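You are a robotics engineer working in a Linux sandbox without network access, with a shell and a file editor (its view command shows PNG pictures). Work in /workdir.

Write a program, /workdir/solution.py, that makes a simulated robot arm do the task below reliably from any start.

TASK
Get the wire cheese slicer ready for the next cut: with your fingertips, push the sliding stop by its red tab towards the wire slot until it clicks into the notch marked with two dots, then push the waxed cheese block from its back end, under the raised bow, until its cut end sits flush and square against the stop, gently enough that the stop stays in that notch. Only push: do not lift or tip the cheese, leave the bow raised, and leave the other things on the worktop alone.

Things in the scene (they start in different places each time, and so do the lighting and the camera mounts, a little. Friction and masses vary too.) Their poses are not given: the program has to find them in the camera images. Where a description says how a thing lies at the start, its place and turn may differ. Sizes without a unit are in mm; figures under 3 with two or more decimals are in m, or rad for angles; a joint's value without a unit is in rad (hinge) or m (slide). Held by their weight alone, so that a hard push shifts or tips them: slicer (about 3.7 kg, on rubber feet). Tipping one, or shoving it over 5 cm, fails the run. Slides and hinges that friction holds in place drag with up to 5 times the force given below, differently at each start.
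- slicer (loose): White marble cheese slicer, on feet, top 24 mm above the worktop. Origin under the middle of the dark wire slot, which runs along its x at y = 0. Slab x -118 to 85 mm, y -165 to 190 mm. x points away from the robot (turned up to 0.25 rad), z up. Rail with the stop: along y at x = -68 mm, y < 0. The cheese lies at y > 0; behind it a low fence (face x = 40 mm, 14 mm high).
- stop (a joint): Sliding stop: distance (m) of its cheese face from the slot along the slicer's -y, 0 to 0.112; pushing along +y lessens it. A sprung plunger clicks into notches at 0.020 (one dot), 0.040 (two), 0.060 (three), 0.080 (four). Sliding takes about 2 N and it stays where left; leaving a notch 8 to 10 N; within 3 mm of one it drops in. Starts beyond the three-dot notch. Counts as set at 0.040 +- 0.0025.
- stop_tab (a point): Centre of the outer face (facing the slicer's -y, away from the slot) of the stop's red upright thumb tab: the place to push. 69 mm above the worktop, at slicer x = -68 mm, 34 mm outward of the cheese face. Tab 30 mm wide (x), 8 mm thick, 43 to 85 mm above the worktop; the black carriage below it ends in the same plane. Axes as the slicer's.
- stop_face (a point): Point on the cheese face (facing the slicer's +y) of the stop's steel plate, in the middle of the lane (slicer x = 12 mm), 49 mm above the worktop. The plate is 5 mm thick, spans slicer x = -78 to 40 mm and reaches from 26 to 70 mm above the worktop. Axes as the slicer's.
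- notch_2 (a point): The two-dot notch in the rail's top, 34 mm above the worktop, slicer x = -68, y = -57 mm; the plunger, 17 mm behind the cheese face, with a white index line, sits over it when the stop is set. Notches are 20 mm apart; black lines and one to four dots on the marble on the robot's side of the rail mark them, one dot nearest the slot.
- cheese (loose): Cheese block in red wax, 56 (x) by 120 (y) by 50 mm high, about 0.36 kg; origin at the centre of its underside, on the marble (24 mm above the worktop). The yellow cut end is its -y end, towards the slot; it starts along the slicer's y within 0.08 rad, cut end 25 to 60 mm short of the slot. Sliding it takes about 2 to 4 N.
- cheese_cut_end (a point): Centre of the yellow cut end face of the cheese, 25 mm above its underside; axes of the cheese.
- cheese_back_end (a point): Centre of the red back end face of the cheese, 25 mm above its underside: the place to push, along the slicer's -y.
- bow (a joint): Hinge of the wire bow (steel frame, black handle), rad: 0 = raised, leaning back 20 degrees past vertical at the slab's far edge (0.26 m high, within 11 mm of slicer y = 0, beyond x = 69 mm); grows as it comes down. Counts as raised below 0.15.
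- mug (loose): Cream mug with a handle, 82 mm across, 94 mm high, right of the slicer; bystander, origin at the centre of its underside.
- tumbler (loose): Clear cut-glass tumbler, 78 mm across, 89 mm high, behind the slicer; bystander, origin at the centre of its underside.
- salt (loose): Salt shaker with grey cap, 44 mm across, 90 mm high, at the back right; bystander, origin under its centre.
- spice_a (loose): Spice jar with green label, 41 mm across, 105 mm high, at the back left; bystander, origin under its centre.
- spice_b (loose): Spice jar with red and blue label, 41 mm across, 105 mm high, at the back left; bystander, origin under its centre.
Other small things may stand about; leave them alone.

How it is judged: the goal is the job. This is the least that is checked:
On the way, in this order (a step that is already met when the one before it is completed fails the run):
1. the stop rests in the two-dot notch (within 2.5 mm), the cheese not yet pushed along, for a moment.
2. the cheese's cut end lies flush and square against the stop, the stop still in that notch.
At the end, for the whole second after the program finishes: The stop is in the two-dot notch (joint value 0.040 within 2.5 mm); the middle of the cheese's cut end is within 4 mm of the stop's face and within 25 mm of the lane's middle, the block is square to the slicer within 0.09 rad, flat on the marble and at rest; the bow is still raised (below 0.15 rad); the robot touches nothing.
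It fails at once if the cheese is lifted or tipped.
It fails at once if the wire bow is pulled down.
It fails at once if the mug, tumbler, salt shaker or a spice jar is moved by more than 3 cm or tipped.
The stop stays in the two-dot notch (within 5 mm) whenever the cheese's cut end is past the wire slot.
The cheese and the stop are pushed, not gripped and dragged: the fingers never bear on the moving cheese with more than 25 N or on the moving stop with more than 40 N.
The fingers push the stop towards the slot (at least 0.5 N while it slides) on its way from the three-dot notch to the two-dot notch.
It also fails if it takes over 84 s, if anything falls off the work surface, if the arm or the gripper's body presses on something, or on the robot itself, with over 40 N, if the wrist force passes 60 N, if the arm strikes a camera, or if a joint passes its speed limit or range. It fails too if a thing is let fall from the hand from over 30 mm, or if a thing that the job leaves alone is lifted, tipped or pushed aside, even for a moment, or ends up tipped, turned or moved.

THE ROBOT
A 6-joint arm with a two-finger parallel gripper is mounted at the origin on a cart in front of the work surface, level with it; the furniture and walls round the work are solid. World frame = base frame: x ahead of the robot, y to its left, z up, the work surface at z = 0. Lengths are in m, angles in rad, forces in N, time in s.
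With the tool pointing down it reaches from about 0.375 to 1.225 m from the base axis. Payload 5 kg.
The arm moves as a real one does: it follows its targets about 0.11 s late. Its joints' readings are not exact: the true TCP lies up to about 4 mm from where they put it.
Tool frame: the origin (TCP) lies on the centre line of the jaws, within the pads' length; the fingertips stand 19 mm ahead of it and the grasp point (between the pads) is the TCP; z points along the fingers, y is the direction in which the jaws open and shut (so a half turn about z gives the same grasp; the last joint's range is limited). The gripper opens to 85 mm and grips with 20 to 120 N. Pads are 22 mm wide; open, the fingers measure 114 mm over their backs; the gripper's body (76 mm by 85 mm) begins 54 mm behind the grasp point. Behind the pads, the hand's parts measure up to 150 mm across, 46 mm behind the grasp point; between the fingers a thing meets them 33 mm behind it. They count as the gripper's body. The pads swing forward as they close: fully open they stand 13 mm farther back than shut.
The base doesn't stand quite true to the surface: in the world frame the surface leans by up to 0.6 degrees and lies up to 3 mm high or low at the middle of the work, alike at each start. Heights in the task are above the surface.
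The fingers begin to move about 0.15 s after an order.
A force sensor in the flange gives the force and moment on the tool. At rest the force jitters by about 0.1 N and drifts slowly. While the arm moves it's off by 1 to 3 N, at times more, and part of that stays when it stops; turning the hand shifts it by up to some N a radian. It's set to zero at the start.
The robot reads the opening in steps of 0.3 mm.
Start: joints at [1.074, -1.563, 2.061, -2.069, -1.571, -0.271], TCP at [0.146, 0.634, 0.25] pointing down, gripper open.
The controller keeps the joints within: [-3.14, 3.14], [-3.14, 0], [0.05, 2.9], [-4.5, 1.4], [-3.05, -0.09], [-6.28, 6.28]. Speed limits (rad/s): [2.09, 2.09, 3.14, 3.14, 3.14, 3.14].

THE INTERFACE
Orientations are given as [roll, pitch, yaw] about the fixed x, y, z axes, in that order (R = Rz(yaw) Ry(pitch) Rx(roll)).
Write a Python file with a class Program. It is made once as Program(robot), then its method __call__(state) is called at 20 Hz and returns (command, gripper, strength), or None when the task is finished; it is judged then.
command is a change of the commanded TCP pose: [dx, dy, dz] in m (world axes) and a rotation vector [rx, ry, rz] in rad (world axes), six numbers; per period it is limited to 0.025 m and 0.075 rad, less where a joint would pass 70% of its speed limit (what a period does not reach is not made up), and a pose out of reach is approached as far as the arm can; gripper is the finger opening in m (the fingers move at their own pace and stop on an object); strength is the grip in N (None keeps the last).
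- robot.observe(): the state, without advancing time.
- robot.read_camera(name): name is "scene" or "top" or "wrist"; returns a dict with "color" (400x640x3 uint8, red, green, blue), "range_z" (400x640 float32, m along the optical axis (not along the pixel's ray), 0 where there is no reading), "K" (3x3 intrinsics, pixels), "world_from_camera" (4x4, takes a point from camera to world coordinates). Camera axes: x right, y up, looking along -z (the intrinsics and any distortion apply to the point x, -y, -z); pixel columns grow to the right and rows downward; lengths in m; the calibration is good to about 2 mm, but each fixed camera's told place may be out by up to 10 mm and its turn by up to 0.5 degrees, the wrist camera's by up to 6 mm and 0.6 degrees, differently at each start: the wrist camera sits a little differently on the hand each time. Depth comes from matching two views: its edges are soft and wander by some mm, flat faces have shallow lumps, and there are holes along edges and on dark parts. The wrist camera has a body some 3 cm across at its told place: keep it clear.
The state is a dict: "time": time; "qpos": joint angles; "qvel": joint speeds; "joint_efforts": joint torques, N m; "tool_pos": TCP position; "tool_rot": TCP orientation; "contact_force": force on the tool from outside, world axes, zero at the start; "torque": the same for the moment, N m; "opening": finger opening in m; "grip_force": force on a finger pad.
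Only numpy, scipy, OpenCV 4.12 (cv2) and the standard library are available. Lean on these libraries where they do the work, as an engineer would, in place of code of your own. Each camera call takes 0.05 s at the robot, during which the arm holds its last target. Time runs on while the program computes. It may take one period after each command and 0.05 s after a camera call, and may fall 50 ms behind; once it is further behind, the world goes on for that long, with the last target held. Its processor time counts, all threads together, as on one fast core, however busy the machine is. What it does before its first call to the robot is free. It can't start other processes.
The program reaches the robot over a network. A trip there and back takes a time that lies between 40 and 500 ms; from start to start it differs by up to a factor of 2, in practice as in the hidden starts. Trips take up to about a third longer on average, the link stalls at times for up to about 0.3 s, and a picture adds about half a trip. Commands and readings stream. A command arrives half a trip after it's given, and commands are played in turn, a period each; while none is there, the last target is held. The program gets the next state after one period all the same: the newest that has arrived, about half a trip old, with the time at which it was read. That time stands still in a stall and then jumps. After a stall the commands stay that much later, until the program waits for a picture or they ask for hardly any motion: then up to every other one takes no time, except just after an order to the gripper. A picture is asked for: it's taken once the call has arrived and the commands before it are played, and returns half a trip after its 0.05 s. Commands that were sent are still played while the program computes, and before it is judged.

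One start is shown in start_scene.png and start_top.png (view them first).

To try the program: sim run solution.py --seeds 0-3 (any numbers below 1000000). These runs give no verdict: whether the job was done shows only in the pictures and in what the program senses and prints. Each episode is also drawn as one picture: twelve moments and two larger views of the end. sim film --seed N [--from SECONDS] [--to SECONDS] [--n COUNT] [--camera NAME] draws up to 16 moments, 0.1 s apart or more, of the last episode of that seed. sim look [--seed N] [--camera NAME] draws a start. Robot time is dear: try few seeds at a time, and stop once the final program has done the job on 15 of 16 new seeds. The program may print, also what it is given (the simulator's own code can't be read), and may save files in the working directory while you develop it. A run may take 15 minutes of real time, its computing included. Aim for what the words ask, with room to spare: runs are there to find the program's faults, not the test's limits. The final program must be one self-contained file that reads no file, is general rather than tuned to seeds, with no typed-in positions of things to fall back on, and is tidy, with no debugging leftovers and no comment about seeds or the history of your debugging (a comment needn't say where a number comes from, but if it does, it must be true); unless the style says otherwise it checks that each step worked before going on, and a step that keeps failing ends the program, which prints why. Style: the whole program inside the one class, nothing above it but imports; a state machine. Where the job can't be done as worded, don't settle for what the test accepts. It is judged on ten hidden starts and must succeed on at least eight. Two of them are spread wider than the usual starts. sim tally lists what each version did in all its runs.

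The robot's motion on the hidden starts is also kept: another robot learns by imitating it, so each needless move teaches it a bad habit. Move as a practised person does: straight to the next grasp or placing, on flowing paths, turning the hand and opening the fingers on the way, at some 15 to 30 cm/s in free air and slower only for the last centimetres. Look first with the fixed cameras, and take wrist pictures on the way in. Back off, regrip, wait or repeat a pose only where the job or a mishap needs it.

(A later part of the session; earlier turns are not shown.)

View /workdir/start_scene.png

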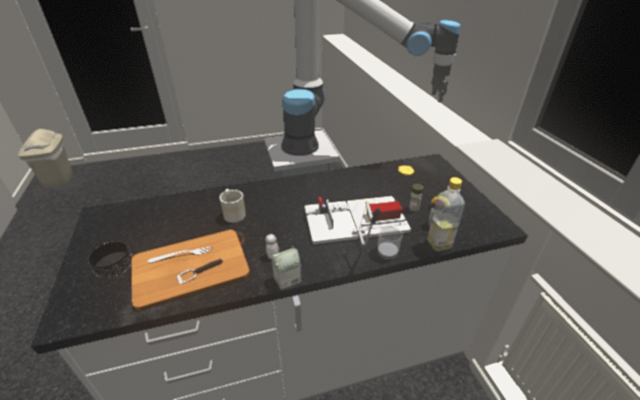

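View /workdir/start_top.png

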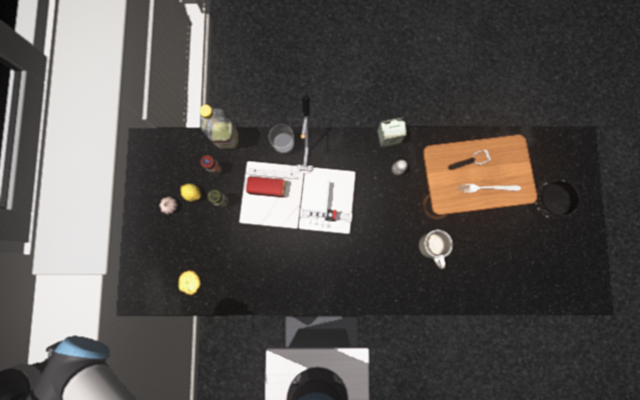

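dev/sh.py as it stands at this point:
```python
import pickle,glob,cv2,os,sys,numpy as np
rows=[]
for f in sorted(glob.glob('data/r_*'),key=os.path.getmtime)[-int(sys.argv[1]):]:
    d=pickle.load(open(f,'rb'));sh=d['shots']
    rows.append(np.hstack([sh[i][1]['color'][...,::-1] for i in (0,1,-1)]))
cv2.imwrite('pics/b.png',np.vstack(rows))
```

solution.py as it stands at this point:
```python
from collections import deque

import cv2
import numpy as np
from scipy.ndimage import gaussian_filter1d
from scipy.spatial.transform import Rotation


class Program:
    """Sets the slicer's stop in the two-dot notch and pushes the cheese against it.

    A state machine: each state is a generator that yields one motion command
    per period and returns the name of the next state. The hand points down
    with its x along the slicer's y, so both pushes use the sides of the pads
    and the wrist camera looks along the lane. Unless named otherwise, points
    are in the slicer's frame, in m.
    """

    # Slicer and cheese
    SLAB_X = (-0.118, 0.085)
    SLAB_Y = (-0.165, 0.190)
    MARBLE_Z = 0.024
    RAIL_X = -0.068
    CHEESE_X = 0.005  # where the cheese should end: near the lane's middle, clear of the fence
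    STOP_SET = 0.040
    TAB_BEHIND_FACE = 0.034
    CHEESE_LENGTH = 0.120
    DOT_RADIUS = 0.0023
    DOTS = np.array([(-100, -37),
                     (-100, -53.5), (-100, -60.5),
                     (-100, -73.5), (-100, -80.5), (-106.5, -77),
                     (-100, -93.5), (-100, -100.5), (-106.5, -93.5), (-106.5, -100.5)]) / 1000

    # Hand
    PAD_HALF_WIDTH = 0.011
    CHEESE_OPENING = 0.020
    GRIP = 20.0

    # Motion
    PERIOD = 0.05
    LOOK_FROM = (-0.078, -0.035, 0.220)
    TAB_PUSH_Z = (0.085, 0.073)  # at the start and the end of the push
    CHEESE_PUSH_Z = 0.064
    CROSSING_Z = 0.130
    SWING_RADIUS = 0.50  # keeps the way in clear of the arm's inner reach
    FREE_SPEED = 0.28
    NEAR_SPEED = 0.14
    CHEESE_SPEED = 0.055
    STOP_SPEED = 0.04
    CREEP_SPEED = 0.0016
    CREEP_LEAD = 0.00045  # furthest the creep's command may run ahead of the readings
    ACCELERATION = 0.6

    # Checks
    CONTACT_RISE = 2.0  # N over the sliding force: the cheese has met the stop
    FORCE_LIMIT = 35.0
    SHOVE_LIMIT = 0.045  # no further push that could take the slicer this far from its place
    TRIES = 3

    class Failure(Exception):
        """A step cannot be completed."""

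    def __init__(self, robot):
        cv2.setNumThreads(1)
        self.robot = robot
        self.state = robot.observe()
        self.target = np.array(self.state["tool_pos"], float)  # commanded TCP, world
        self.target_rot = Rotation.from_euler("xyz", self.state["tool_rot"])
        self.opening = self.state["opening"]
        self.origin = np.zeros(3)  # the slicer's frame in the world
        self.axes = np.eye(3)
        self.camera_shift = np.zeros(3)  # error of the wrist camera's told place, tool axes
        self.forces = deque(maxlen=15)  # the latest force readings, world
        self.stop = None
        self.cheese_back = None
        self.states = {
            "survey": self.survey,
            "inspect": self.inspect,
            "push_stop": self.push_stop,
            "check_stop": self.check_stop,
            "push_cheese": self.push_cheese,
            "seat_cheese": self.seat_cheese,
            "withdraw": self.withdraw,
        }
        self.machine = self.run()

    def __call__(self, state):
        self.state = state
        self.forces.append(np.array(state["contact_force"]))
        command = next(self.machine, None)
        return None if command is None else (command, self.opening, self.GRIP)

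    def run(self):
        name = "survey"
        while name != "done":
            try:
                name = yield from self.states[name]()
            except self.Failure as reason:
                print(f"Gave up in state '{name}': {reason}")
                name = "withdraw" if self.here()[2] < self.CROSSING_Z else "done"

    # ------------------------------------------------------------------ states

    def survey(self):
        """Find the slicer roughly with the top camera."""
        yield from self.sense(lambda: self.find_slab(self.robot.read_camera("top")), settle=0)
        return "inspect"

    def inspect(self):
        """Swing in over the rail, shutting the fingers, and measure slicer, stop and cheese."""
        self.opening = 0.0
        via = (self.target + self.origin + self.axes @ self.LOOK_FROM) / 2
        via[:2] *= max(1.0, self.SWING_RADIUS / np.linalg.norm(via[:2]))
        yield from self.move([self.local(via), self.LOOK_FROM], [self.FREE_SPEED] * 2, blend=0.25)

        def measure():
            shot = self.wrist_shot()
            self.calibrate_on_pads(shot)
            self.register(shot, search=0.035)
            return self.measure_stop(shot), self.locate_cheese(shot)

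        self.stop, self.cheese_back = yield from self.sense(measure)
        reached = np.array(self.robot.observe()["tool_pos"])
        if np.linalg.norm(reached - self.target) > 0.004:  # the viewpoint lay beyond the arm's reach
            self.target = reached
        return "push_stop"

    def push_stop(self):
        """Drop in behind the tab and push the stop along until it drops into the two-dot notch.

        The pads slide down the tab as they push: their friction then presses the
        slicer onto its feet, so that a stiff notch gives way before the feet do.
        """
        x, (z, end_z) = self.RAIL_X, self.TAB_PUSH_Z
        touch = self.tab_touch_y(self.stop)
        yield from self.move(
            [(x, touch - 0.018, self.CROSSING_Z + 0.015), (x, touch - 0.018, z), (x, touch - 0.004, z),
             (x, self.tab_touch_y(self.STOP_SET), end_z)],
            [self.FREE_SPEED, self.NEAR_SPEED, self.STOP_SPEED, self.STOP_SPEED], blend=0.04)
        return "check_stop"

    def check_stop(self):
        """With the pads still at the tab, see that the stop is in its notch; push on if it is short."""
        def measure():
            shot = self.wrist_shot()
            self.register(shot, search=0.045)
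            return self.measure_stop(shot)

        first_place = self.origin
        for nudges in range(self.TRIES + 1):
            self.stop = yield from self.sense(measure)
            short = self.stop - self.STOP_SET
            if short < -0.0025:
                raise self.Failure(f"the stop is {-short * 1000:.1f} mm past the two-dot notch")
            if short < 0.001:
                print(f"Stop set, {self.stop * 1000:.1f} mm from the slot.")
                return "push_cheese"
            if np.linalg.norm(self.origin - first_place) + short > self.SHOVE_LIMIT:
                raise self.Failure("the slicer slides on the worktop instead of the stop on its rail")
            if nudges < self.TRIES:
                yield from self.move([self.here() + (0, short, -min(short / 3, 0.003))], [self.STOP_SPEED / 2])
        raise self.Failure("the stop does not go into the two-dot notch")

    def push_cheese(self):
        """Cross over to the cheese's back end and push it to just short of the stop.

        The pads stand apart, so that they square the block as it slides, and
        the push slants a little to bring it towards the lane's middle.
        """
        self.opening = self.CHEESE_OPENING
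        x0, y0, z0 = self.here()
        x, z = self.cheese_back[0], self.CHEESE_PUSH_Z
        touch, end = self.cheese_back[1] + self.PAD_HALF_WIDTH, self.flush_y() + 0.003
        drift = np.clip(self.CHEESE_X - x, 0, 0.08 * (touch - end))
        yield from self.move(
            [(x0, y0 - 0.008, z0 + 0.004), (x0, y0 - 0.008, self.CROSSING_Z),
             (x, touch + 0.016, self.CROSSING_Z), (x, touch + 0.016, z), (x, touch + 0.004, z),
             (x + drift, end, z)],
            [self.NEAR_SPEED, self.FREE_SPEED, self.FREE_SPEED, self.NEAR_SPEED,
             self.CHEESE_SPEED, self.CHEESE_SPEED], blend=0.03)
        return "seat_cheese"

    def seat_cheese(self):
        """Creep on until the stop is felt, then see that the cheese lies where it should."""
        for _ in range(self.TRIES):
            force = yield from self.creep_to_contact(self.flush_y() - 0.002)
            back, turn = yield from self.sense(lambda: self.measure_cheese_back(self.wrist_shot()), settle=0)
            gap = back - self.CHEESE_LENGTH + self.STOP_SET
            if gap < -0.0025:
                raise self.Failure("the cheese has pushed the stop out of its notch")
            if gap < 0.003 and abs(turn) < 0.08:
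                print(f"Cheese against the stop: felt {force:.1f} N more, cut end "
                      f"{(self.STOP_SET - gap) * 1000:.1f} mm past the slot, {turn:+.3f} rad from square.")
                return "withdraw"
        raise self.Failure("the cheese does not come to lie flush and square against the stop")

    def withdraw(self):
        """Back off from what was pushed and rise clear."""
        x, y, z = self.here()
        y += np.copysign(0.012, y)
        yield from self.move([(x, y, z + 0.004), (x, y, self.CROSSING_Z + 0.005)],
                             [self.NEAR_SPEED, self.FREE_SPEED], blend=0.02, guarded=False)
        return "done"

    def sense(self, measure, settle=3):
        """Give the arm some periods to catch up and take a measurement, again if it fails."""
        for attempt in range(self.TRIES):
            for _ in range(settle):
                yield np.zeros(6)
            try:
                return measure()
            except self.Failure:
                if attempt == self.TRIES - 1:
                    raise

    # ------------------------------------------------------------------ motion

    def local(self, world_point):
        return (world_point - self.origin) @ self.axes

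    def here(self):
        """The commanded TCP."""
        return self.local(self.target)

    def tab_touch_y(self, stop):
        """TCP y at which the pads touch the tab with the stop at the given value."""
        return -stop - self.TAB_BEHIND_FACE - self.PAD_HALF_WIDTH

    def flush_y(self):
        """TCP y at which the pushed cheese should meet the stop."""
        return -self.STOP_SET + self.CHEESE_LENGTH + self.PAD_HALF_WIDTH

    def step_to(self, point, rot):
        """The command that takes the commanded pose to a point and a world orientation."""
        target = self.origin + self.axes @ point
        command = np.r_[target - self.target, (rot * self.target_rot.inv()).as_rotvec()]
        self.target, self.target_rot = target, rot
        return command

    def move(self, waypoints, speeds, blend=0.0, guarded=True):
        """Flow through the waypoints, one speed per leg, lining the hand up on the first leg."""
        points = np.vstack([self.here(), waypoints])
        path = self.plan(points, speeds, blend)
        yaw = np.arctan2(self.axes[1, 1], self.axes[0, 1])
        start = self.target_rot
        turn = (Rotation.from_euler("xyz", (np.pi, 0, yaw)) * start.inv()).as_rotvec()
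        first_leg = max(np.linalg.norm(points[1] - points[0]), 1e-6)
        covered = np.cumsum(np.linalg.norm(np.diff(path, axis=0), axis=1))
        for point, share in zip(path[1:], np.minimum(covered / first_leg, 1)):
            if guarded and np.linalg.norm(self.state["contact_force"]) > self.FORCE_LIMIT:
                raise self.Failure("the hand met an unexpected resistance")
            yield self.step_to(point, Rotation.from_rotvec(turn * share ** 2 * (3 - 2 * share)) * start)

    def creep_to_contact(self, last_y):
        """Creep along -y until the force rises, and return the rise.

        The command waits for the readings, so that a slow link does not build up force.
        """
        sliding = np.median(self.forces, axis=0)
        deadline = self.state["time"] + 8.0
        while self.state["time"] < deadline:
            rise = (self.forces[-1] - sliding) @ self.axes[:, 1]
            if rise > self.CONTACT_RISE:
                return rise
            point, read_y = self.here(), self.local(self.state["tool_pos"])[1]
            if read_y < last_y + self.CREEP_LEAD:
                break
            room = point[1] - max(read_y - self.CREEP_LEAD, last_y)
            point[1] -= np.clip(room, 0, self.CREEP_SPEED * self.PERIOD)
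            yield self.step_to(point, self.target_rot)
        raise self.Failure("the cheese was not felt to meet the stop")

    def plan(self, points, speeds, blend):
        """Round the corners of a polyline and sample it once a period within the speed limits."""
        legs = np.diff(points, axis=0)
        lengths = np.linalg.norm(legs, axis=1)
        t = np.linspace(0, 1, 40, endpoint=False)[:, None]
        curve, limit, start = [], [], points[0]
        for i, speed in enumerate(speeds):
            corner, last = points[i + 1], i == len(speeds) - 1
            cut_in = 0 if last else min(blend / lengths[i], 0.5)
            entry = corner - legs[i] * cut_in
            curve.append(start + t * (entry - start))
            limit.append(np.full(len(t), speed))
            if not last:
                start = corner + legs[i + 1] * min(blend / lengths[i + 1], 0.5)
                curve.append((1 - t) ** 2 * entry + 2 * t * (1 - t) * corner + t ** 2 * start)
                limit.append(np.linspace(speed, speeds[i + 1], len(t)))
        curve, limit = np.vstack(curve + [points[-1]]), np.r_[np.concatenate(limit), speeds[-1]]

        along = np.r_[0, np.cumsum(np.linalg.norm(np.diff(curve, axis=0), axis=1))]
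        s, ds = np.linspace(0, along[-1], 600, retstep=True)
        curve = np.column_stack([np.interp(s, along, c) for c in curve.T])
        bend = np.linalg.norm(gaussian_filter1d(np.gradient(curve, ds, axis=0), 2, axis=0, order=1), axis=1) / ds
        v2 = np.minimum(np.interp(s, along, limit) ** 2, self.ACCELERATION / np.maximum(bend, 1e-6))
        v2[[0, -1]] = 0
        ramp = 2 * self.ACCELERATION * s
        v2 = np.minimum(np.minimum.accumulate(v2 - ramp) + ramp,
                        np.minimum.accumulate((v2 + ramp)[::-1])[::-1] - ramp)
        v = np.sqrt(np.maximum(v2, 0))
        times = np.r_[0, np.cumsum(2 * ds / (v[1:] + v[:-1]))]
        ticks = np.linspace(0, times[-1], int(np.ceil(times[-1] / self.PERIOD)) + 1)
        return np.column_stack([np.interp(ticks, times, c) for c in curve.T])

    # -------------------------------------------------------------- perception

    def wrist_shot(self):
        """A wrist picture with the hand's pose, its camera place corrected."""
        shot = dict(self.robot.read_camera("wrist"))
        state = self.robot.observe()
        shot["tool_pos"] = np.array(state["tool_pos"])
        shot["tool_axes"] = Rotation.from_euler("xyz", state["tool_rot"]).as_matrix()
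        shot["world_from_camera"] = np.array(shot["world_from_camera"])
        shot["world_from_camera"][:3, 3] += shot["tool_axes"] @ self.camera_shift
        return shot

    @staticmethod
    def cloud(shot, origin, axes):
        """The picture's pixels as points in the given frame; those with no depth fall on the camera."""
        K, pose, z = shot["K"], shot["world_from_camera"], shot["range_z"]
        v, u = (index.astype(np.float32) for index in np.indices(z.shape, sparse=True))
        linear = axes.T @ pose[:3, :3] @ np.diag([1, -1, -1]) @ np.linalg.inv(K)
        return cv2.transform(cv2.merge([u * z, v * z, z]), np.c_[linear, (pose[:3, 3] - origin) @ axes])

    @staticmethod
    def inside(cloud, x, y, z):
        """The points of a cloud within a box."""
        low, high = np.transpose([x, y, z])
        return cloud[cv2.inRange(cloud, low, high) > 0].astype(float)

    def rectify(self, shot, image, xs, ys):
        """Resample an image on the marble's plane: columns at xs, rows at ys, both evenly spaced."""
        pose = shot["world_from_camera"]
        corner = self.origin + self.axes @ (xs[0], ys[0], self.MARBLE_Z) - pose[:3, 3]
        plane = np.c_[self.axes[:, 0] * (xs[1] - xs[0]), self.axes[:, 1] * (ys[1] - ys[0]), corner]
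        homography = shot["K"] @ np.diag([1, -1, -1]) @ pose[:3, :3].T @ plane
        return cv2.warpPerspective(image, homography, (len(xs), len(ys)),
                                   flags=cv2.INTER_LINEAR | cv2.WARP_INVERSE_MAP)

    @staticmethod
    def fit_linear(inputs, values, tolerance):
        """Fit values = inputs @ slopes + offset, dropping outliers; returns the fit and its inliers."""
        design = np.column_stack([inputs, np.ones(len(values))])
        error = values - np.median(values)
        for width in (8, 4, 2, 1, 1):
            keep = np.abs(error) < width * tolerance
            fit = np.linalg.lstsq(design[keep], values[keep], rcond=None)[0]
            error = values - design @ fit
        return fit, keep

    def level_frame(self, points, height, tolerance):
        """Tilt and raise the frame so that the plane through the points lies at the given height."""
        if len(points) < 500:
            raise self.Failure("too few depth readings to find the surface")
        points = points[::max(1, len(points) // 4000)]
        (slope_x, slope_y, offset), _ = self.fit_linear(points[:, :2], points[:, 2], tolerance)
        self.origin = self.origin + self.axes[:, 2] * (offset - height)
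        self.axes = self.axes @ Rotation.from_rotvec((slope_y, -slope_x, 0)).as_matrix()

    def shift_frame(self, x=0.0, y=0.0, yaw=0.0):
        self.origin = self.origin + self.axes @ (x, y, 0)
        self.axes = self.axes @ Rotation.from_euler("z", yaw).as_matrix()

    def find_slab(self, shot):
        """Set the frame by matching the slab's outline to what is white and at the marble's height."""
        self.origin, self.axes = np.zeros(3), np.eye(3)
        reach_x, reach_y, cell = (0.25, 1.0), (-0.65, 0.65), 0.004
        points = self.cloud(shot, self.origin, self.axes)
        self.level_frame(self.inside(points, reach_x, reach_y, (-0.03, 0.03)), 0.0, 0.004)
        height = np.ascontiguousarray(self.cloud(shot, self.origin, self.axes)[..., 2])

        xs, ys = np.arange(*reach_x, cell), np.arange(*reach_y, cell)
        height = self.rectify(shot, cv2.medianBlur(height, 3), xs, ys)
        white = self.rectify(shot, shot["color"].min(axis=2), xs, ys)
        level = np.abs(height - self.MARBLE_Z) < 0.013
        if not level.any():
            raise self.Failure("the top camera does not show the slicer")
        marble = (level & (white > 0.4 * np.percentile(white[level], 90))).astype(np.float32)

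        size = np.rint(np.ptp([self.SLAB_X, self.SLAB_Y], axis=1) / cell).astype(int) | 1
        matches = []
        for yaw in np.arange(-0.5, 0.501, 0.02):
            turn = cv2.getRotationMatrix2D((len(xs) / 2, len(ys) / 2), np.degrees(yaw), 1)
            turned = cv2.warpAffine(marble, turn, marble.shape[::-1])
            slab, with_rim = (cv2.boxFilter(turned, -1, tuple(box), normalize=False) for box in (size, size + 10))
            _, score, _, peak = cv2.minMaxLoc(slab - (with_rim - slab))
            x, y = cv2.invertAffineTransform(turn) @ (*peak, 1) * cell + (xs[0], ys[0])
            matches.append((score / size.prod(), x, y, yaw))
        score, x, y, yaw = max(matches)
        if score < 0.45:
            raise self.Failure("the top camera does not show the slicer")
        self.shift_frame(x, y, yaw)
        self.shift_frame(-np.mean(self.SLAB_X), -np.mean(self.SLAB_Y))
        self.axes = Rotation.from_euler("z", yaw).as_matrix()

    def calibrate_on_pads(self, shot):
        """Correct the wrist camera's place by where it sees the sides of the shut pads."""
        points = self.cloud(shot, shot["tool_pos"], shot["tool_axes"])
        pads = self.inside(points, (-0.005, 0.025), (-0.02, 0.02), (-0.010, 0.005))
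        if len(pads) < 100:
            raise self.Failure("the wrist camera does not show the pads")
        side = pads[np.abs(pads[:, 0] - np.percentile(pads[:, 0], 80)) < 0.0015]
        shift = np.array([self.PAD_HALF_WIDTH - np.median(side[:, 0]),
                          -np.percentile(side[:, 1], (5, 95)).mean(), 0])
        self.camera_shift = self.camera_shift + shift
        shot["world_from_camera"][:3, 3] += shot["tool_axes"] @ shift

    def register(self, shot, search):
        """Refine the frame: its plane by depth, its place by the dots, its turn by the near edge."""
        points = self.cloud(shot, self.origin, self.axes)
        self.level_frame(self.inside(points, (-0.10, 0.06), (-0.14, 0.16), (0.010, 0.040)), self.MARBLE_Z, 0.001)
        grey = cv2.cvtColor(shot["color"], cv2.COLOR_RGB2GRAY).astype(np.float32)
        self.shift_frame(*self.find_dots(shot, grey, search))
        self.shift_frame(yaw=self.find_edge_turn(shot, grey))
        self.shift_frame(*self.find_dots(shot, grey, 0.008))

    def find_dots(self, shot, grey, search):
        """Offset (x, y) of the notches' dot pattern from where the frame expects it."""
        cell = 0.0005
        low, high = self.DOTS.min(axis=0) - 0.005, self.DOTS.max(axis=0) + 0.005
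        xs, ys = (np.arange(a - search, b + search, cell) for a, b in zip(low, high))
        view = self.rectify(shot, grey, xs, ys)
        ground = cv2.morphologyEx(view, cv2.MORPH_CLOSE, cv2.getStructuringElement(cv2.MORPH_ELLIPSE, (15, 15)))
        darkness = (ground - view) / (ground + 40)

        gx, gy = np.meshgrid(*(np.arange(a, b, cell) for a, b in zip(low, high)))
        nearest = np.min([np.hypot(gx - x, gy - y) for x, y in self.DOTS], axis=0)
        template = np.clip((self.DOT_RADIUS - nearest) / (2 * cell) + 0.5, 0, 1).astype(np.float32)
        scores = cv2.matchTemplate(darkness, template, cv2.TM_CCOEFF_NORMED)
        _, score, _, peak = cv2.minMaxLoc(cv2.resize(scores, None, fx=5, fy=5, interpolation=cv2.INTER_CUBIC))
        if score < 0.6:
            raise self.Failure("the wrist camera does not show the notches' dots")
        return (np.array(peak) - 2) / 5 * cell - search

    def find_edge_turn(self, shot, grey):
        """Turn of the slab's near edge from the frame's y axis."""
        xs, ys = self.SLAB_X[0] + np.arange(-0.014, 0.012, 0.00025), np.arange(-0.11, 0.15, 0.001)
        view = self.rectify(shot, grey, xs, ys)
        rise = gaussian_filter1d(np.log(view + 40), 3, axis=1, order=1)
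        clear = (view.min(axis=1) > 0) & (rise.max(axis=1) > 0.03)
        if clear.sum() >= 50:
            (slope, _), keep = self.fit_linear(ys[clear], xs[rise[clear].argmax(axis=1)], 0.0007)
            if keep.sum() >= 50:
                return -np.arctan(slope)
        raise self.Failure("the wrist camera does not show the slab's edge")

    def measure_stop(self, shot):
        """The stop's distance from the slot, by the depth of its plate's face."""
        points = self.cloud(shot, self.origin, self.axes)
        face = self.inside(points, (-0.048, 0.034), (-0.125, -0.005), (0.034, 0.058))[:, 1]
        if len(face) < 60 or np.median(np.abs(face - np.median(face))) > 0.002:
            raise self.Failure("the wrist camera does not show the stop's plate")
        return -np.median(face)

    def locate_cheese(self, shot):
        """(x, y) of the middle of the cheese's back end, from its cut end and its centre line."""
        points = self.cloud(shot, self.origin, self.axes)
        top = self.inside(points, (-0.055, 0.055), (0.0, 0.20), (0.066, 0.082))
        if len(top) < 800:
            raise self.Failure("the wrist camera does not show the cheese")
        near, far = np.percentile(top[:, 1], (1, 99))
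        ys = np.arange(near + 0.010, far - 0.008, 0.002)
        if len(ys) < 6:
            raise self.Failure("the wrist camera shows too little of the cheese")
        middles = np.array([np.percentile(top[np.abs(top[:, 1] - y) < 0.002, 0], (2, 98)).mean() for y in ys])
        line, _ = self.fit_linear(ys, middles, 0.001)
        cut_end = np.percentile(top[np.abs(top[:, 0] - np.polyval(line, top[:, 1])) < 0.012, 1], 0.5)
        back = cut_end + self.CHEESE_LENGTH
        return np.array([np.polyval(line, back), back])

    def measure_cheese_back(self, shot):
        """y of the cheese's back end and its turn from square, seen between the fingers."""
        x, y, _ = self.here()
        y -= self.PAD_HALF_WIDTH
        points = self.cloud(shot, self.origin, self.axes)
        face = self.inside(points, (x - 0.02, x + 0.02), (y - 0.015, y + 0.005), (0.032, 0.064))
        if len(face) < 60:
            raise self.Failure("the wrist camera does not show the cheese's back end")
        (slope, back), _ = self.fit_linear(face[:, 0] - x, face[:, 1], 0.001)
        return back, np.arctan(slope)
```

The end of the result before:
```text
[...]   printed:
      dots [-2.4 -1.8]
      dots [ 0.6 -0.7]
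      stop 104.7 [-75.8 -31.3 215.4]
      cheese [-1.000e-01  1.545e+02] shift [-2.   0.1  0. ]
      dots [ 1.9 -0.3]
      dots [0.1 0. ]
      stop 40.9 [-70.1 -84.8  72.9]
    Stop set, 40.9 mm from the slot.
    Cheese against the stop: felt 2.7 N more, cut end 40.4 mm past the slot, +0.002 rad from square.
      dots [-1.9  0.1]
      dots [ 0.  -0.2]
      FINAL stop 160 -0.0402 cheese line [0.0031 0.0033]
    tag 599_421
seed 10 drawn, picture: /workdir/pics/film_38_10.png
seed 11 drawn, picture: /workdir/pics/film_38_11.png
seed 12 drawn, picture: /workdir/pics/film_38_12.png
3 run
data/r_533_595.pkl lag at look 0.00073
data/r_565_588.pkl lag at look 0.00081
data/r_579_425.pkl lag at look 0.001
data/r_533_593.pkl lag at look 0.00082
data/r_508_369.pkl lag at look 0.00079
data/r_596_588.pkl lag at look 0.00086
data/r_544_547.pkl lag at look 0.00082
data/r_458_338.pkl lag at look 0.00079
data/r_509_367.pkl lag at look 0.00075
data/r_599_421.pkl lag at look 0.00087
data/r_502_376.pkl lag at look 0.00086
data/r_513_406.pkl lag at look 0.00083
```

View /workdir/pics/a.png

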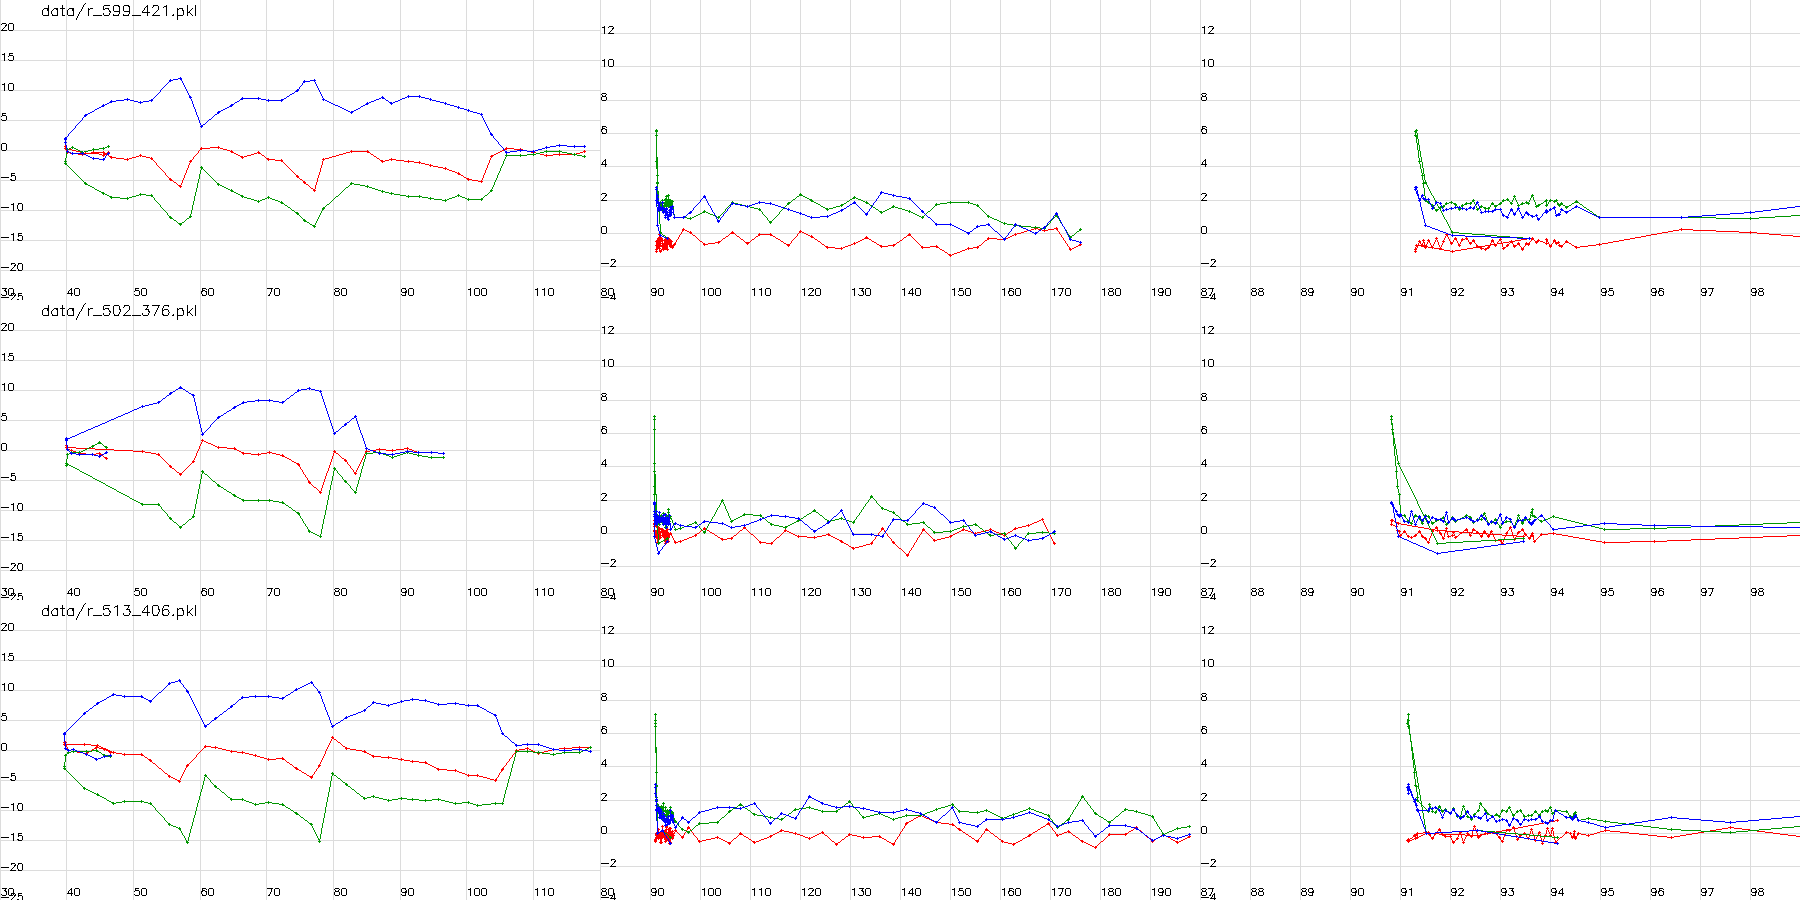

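```bash
cd /workdir; python3 - <<'E'
s=open('solution.py').read()
def r(a,b):
    global s
    assert s.count(a)==1,a
    s=s.replace(a,b)
r("self.tab_touch_y(self.STOP_SET), end_z","self.tab_touch_y(self.STOP_SET) + self.GIVE, end_z")
r("    CHEESE_OPENING = 0.020\n","    GIVE = 0.0004  # allowance for arm and fingers yielding while they push the stop\n    CHEESE_OPENING = 0.020\n")
r("points[::max(1, len(points) // 4000)]","points[::1 + len(points) // 2000]")
open('solution.py','w').write(s)
E
sim run solution.py --seeds 200-207 | grep -v drawn
```

```text
seed 200: ran (15.07 s, 0.15 s of it while the program computed)
  peaks (forces smoothed over 0.04 s; joint_speed as a share of its limit): {'wrist_N': 11.72, 'joint_speed': 0.28}
  printed:
    Stop set, 39.7 mm from the slot.
    Cheese against the stop: felt 2.5 N more, cut end 40.3 mm past the slot, -0.004 rad from square.
seed 201: ran (7.97 s, 0.09 s of it while the program computed)
  peaks (forces smoothed over 0.04 s; joint_speed as a share of its limit): {'wrist_N': 0.97, 'joint_speed': 0.31}
  printed:
    Gave up in state 'inspect': the wrist camera does not show the notches' dots
seed 202: ran (15.34 s, 0.12 s of it while the program computed)
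  peaks (forces smoothed over 0.04 s; joint_speed as a share of its limit): {'wrist_N': 17.96, 'joint_speed': 0.3}
  printed:
    Stop set, 39.7 mm from the slot.
    Cheese against the stop: felt 2.6 N more, cut end 40.0 mm past the slot, -0.002 rad from square.
seed 203: ran (16.92 s, 0.11 s of it while the program computed)
  peaks (forces smoothed over 0.04 s; joint_speed as a share of its limit): {'wrist_N': 17.97, 'joint_speed': 0.32}
  printed:
    Stop set, 39.8 mm from the slot.
    Cheese against the stop: felt 2.7 N more, cut end 39.9 mm past the slot, -0.006 rad from square.
seed 204: ran (16.34 s, 0.06 s of it while the program computed)
  peaks (forces smoothed over 0.04 s; joint_speed as a share of its limit): {'wrist_N': 14.16, 'joint_speed': 0.29}
  printed:
    Stop set, 39.9 mm from the slot.
    Cheese against the stop: felt 2.2 N more, cut end 40.4 mm past the slot, +0.002 rad from square.
seed 205: ran (15.73 s, 0.08 s of it while the program computed)
  peaks (forces smoothed over 0.04 s; joint_speed as a share of its limit): {'wrist_N': 13.89, 'joint_speed': 0.28}
  printed:
    Stop set, 40.2 mm from the slot.
    Cheese against the stop: felt 2.2 N more, cut end 39.7 mm past the slot, -0.001 rad from square.
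seed 206: ran (16.28 s, 0.12 s of it while the program computed)
  peaks (forces smoothed over 0.04 s; joint_speed as a share of its limit): {'wrist_N': 17.46, 'joint_speed': 0.34}
  printed:
    Stop set, 40.2 mm from the slot.
    Cheese against the stop: felt 2.8 N more, cut end 40.4 mm past the slot, +0.007 rad from square.
seed 207: ran (15.55 s)
  peaks (forces smoothed over 0.04 s; joint_speed as a share of its limit): {'wrist_N': 12.55, 'joint_speed': 0.3}
  printed:
    Stop set, 39.6 mm from the slot.
    Cheese against the stop: felt 2.0 N more, cut end 39.5 mm past the slot, -0.003 rad from square.
8 run
```

```bash
cd /workdir; cat solution.py dev/wrap.txt > dev/t.py; sed -n 1,6p dev/wrap2.txt >> dev/t.py; sim run dev/t.py --seeds 201; python3 dev/sh.py 1
```

View /workdir/pics/b.png

```text
seed 201: ran (7.81 s)
  peaks (forces smoothed over 0.04 s; joint_speed as a share of its limit): {'wrist_N': 0.97, 'joint_speed': 0.31}
  printed:
    Gave up in state 'inspect': the wrist camera does not show the notches' dots
    tag 717_-44
seed 201 drawn, picture: /workdir/pics/film_47_201.png
1 run
```

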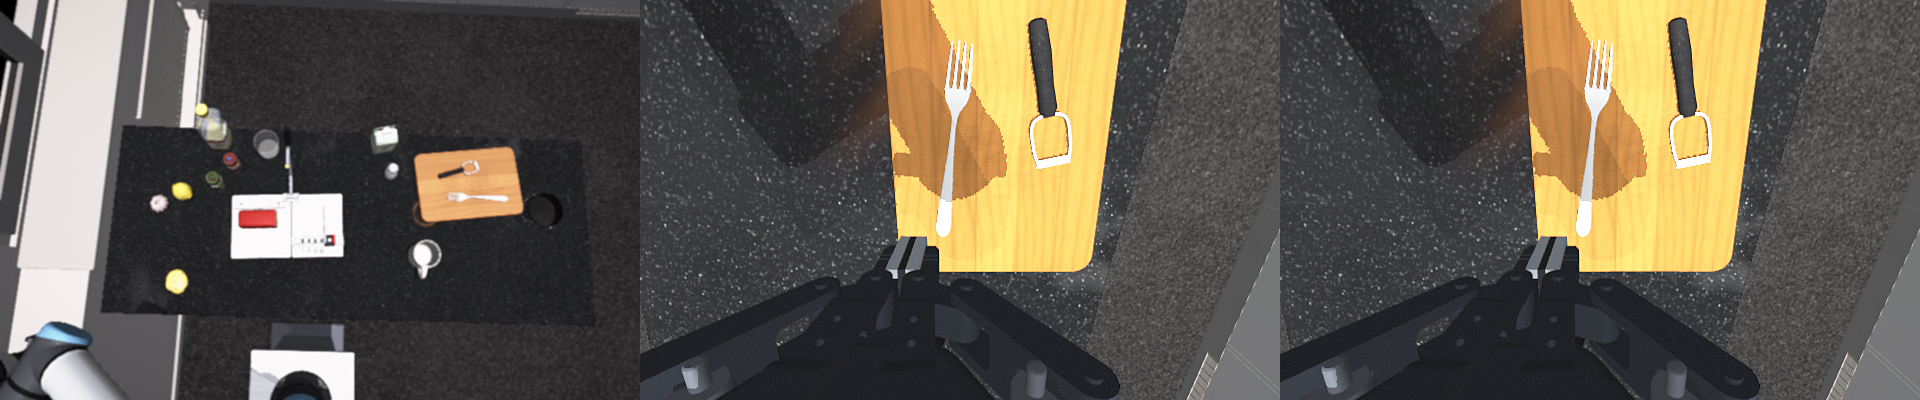

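```bash
cd /workdir; python3 - <<'E'
s=open('solution.py').read()
i=s.index('    def find_slab');j=s.index('    def calibrate_on_pads')
s=s[:i]+'''    def find_slab(self, shot):
        """Set the frame by matching the slab's outline to a white surface with the red cheese on it."""
        self.origin, self.axes = np.zeros(3), np.eye(3)
        reach_x, reach_y, cell = (0.25, 1.0), (-0.65, 0.65), 0.004
        points = self.cloud(shot, self.origin, self.axes)
        self.level_frame(self.inside(points, reach_x, reach_y, (-0.03, 0.03)), 0.0, 0.004)
        height = np.ascontiguousarray(self.cloud(shot, self.origin, self.axes)[..., 2])

        xs, ys = np.arange(*reach_x, cell), np.arange(*reach_y, cell)
        height = self.rectify(shot, cv2.medianBlur(height, 3), xs, ys)
        hue, saturation, value = cv2.split(cv2.cvtColor(self.rectify(shot, shot["color"], xs, ys), cv2.COLOR_RGB2HSV))
        white = (saturation < 90) & (value > 60)
        red = (saturation > 90) & ((hue < 12) | (hue > 168))
        marble = (white & (np.abs(height - self.MARBLE_Z) < 0.013)).astype(np.float32)
        cheese = (red & (np.abs(height - self.CHEESE_TOP_Z) < 0.02)).astype(np.float32)

        size = np.rint(np.ptp([self.SLAB_X, self.SLAB_Y], axis=1) / cell).astype(int) | 1
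        cheese_cells = self.CHEESE_WIDTH * self.CHEESE_LENGTH / cell ** 2
        holds_cheese = cv2.boxFilter(cheese, -1, tuple(size), normalize=False) > 0.3 * cheese_cells
        matches = []
        for yaw in np.arange(-0.5, 0.501, 0.02):
            turn = cv2.getRotationMatrix2D((len(xs) / 2, len(ys) / 2), np.degrees(yaw), 1)
            turned, allowed = (cv2.warpAffine(image, turn, marble.shape[::-1])
                               for image in (marble, holds_cheese.astype(np.uint8)))
            slab, with_rim = (cv2.boxFilter(turned, -1, tuple(box), normalize=False) for box in (size, size + 10))
            _, score, _, peak = cv2.minMaxLoc((slab - (with_rim - slab)) * allowed)
            x, y = cv2.invertAffineTransform(turn) @ (*peak, 1) * cell + (xs[0], ys[0])
            matches.append((score / size.prod(), x, y, yaw))
        score, x, y, yaw = max(matches)
        if score < 0.45:
            raise self.Failure("the top camera does not show the slicer with the cheese on it")
        self.shift_frame(x, y, yaw)
        self.shift_frame(-np.mean(self.SLAB_X), -np.mean(self.SLAB_Y))
        self.axes = Rotation.from_euler("z", yaw).as_matrix()

'''+s[j:]
s=s.replace("    CHEESE_LENGTH = 0.120\n","    CHEESE_WIDTH = 0.056\n    CHEESE_LENGTH = 0.120\n    CHEESE_TOP_Z = 0.074\n")
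open('solution.py','w').write(s)
E
cat > dev/off2.py <<'E'
import sys,pickle,glob,time,numpy as np
src=open('solution.py').read().replace("        if score < 0.45","        self.sc=score\n        if score < 0.45").replace("        if score < 0.6","        self.ds.append(score)\n        if score < 0.6")
exec(src)
np.set_printoptions(precision=1,suppress=True,linewidth=200)
class Rb:
    def observe(s): return s.st
    def read_camera(s,n): return s.c
def light(c,g):
    c=dict(c);c['color']=np.clip(c['color']*np.array(g),0,255).astype('u1');return c
G=[(1,1,1),(.45,.45,.45),(1.6,1.6,1.6),(.8,.7,.58),(.7,.8,.95)]
for f in sorted(glob.glob('data/r_*')):
    d=pickle.load(open(f,'rb'));sh=d['shots'];out=[];sc=[];ds=[];stop=[]
    for g in G:
        r=Rb();r.st=sh[0][2];p=Program(r);p.ds=[];t=time.process_time()
        try:
            p.find_slab(light(sh[0][1],g));t=time.process_time()-t;out.append(np.linalg.norm((p.origin-d['origin'])[:2])*1000);sc.append(p.sc*100)
            if '717' in f: print(p.origin*1000,p.sc);continue
            r.c,r.st=light(sh[1][1],g),sh[1][2];s=p.wrist_shot();p.calibrate_on_pads(s);p.register(s,.035);p.measure_stop(s);p.locate_cheese(s)
            r.c,r.st=light(sh[2][1],g),sh[2][2];s=p.wrist_shot();p.register(s,.045);stop.append(p.measure_stop(s)*1000);ds.append(min(p.ds)*100)
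        except Exception as e: print('FAIL',g,e)
    print(f[7:14],np.array(out),np.array(sc).round(),np.array(ds).round(),np.array(stop),round(t,2))
E
python3 dev/off2.py
```

```text
458_338 [19.4 19.3 19.4 21.7 21.7] [81. 81. 81. 81. 81.] [89. 88. 89. 89. 89.] [39.5 39.5 39.5 39.5 39.5] 0.13
502_376 [1. 1. 1. 1. 1.] [82. 82. 82. 82. 82.] [87. 86. 88. 87. 87.] [41.1 40.9 40.9 40.9 41.1] 0.13
508_369 [12.3 12.3 12.3 12.3 12.3] [81. 81. 81. 81. 81.] [90. 89. 90. 90. 89.] [39.5 39.5 39.6 39.5 39.5] 0.08
509_367 [10.7 10.7 10.7 10.7 10.7] [81. 81. 81. 81. 81.] [88. 87. 88. 88. 87.] [39.3 39.3 39.3 39.3 39.3] 0.09
513_406 [15.5 13.4 15.5 15.5 15.5] [82. 82. 82. 82. 82.] [90. 89. 91. 90. 90.] [40.7 40.6 40.7 40.7 40.8] 0.15
533_593 [7.6 7.6 7.6 7.6 7.6] [82. 82. 82. 82. 82.] [88. 87. 88. 87. 88.] [40.3 40.3 40.3 40.2 40.2] 0.08
533_595 [5.3 5.3 5.3 5.3 5.3] [81. 82. 81. 81. 81.] [90. 90. 87. 90. 90.] [40.8 40.8 40.8 40.8 40.8] 0.1
544_547 [9.4 7.1 9.4 9.4 9.4] [82. 82. 82. 82. 82.] [89. 89. 90. 89. 89.] [39.6 39.5 39.6 39.6 39.6] 0.09
556_418 [13. 13. 13. 13. 13.] [82. 82. 82. 82. 82.] [90. 89. 90. 89. 90.] [39.8 39.8 39.9 39.8 39.8] 0.11
560_562 [8.1 7.3 8.1 8.1 8.1] [82. 82. 82. 82. 82.] [85. 86. 84. 86. 85.] [48.3 48.3 48.2 48.3 48.3] 0.11
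565_588 [7.8 7.8 7.8 7.8 7.8] [81. 81. 81. 81. 81.] [94. 94. 95. 94. 94.] [41.4 41.5 41.4 41.4 41.4] 0.1
574_449 [5.3 5.3 5.3 5.3 5.3] [81. 80. 81. 81. 81.] [83. 84. 79. 84. 83.] [47.6 47.6 47.5 47.6 47.6] 0.1
579_425 [7.4 7.4 7.4 7.4 7.4] [82. 82. 82. 82. 82.] [89. 88. 90. 89. 89.] [41.6 41.6 41.6 41.7 41.7] 0.12
582_638 [9.7 9.7 9.7 9.7 9.7] [82. 82. 82. 82. 82.] [74. 73. 75. 74. 74.] [47.7 47.7 47.7 47.7 47.7] 0.13
596_588 [5.5 5.5 5.5 5.5 5.5] [81. 82. 81. 81. 81.] [86. 85. 87. 86. 86.] [40.4 40.1 40.2 40.2 40.4] 0.09
599_421 [3.4 3.4 3.4 3.4 3.4] [81. 81. 81. 81. 81.] [90. 89. 90. 89. 89.] [40.8 40.9 40.9 40.9 40.8] 0.12
[560.1  58.9  -6.8] 0.8055672453321217
[560.1  58.9  -6.8] 0.8122702205882353
[560.1  58.9  -6.8] 0.805014311728905
[560.1  58.9  -6.8] 0.8064149334242123
[560.1  58.9  -6.8] 0.8057871278778366
717_-44 [623.2 623.2 623.2 623.2 623.2] [81. 81. 81. 81. 81.] [] [] 0.14
```

```bash
cd /workdir; sim run solution.py --seeds 300-307 | grep -v -e drawn -e printed
```

```text
seed 300: ran (15.92 s, 0.15 s of it while the program computed)
  peaks (forces smoothed over 0.04 s; joint_speed as a share of its limit): {'wrist_N': 14.95, 'joint_speed': 0.34}
    Stop set, 39.6 mm from the slot.
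    Cheese against the stop: felt 2.2 N more, cut end 39.4 mm past the slot, -0.030 rad from square.
seed 301: ran (15.7 s, 0.3 s of it while the program computed)
  peaks (forces smoothed over 0.04 s; joint_speed as a share of its limit): {'wrist_N': 12.65, 'joint_speed': 0.32}
    Stop set, 39.5 mm from the slot.
    Cheese against the stop: felt 2.2 N more, cut end 39.3 mm past the slot, -0.008 rad from square.
seed 302: ran (15.73 s, 0.07 s of it while the program computed)
  peaks (forces smoothed over 0.04 s; joint_speed as a share of its limit): {'wrist_N': 10.63, 'joint_speed': 0.33}
    Stop set, 39.7 mm from the slot.
    Cheese against the stop: felt 2.4 N more, cut end 39.4 mm past the slot, -0.024 rad from square.
seed 303: ran (14.69 s)
  peaks (forces smoothed over 0.04 s; joint_speed as a share of its limit): {'wrist_N': 13.75, 'joint_speed': 0.29}
    Stop set, 39.5 mm from the slot.
    Cheese against the stop: felt 2.3 N more, cut end 39.7 mm past the slot, -0.006 rad from square.
seed 304: ran (15.25 s)
  peaks (forces smoothed over 0.04 s; joint_speed as a share of its limit): {'wrist_N': 12.56, 'joint_speed': 0.33}
    Stop set, 39.6 mm from the slot.
    Cheese against the stop: felt 2.8 N more, cut end 39.2 mm past the slot, +0.002 rad from square.
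seed 305: ran (16.87 s, 0.08 s of it while the program computed)
  peaks (forces smoothed over 0.04 s; joint_speed as a share of its limit): {'wrist_N': 17.03, 'joint_speed': 0.28}
    Stop set, 40.9 mm from the slot.
    Cheese against the stop: felt 2.0 N more, cut end 40.4 mm past the slot, -0.005 rad from square.
seed 306: ran (15.19 s, 0.18 s of it while the program computed)
  peaks (forces smoothed over 0.04 s; joint_speed as a share of its limit): {'wrist_N': 15.49, 'joint_speed': 0.32}
    Stop set, 39.8 mm from the slot.
    Cheese against the stop: felt 2.4 N more, cut end 39.4 mm past the slot, +0.001 rad from square.
seed 307: ran (15.92 s, 0.1 s of it while the program computed)
  peaks (forces smoothed over 0.04 s; joint_speed as a share of its limit): {'wrist_N': 11.41, 'joint_speed': 0.33}
    Stop set, 39.4 mm from the slot.
    Cheese against the stop: felt 2.5 N more, cut end 40.3 mm past the slot, +0.000 rad from square.
8 run
```

```bash
cd /workdir; sim run solution.py --seeds 308-315 | grep -v -e drawn -e printed; python3 - <<'E'
import cv2,glob,numpy as np
fs=sorted(glob.glob('pics/film_*_3[01][0-9].png'),key=lambda f:f[-7:]);t=[]
for f in fs:
    im=cv2.imread(f);t.append(np.hstack([cv2.resize(im[510:620,1000:1150],(300,260)),im[780:1040,800:1020]]))
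cv2.imwrite('pics/m0.png',np.vstack([np.hstack(t[i:i+4]) for i in range(0,16,4)]))
E
sim tally | tail -4; grep -n -i -e seed -e dbg -e "print(" solution.py; awk 'length>120' solution.py
```

View /workdir/pics/m0.png

```text
seed 308: ran (16.13 s, 0.23 s of it while the program computed)
  peaks (forces smoothed over 0.04 s; joint_speed as a share of its limit): {'wrist_N': 14.09, 'joint_speed': 0.3}
    Stop set, 39.7 mm from the slot.
    Cheese against the stop: felt 2.1 N more, cut end 39.9 mm past the slot, -0.011 rad from square.
seed 309: ran (16.98 s, 0.24 s of it while the program computed)
  peaks (forces smoothed over 0.04 s; joint_speed as a share of its limit): {'wrist_N': 13.02, 'joint_speed': 0.3}
    Stop set, 39.9 mm from the slot.
    Cheese against the stop: felt 2.6 N more, cut end 39.6 mm past the slot, -0.015 rad from square.
seed 310: ran (15.81 s)
  peaks (forces smoothed over 0.04 s; joint_speed as a share of its limit): {'wrist_N': 14.64, 'joint_speed': 0.31}
    Stop set, 39.7 mm from the slot.
    Cheese against the stop: felt 2.1 N more, cut end 40.0 mm past the slot, +0.007 rad from square.
seed 311: ran (16.32 s)
  peaks (forces smoothed over 0.04 s; joint_speed as a share of its limit): {'wrist_N': 15.88, 'joint_speed': 0.29}
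    Stop set, 39.2 mm from the slot.
    Cheese against the stop: felt 2.4 N more, cut end 39.3 mm past the slot, -0.003 rad from square.
seed 312: ran (16.11 s, 0.11 s of it while the program computed)
  peaks (forces smoothed over 0.04 s; joint_speed as a share of its limit): {'wrist_N': 16.98, 'joint_speed': 0.29}
    Stop set, 39.9 mm from the slot.
    Cheese against the stop: felt 2.1 N more, cut end 39.9 mm past the slot, -0.011 rad from square.
seed 313: ran (16.47 s, 0.32 s of it while the program computed)
  peaks (forces smoothed over 0.04 s; joint_speed as a share of its limit): {'wrist_N': 17.41, 'joint_speed': 0.29}
    Stop set, 40.4 mm from the slot.
    Cheese against the stop: felt 2.5 N more, cut end 40.2 mm past the slot, +0.010 rad from square.
seed 314: ran (15.97 s, 0.19 s of it while the program computed)
  peaks (forces smoothed over 0.04 s; joint_speed as a share of its limit): {'wrist_N': 11.41, 'joint_speed': 0.3}
    Stop set, 39.5 mm from the slot.
    Cheese against the stop: felt 2.2 N more, cut end 39.7 mm past the slot, -0.001 rad from square.
seed 315: ran (15.42 s, 0.05 s of it while the program computed)
  peaks (forces smoothed over 0.04 s; joint_speed as a share of its limit): {'wrist_N': 14.01, 'joint_speed': 0.29}
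    Stop set, 40.3 mm from the slot.
    Cheese against the stop: felt 2.4 N more, cut end 39.6 mm past the slot, -0.018 rad from square.
8 run
version 8, dev/t.py: 3 runs, on seeds 10-12; peak wrist force 17 N, highest fall 0 mm, largest shift of a thing to be left alone 0 mm
version 9, solution.py: 8 runs, on seeds 200-207; peak wrist force 18 N, highest fall 0 mm, largest shift of a thing to be left alone 0 mm
version 10, dev/t.py: 1 runs, on seeds 201; peak wrist force 1 N, highest fall 0 mm, largest shift of a thing to be left alone 0 mm
version 11, solution.py as it stands: 16 runs, on seeds 300-315; peak wrist force 17 N, highest fall 0 mm, largest shift of a thing to be left alone 0 mm
102:                print(f"Gave up in state '{name}': {reason}")
159:                print(f"Stop set, {self.stop * 1000:.1f} mm from the slot.")
195:                print(f"Cheese against the stop: felt {force:.1f} N more, cut end "
```

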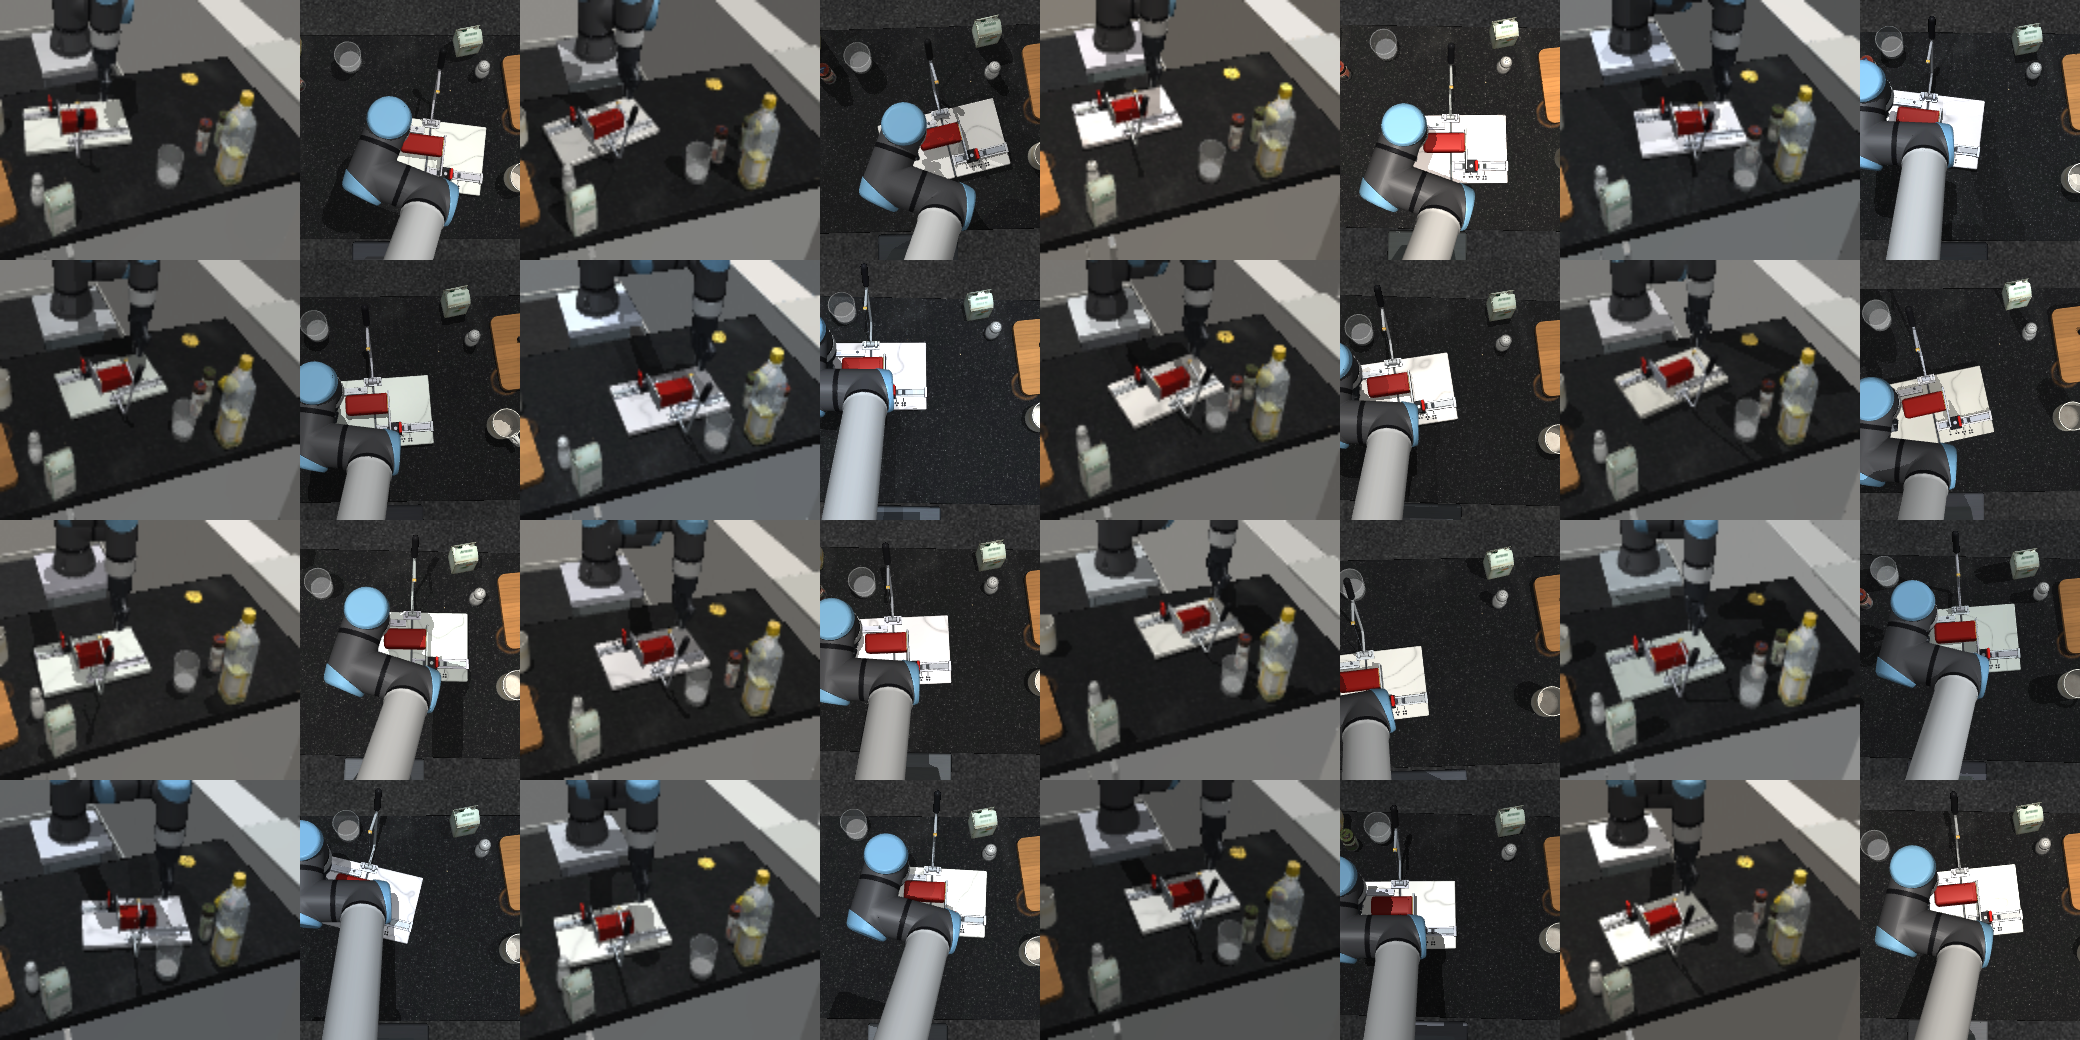

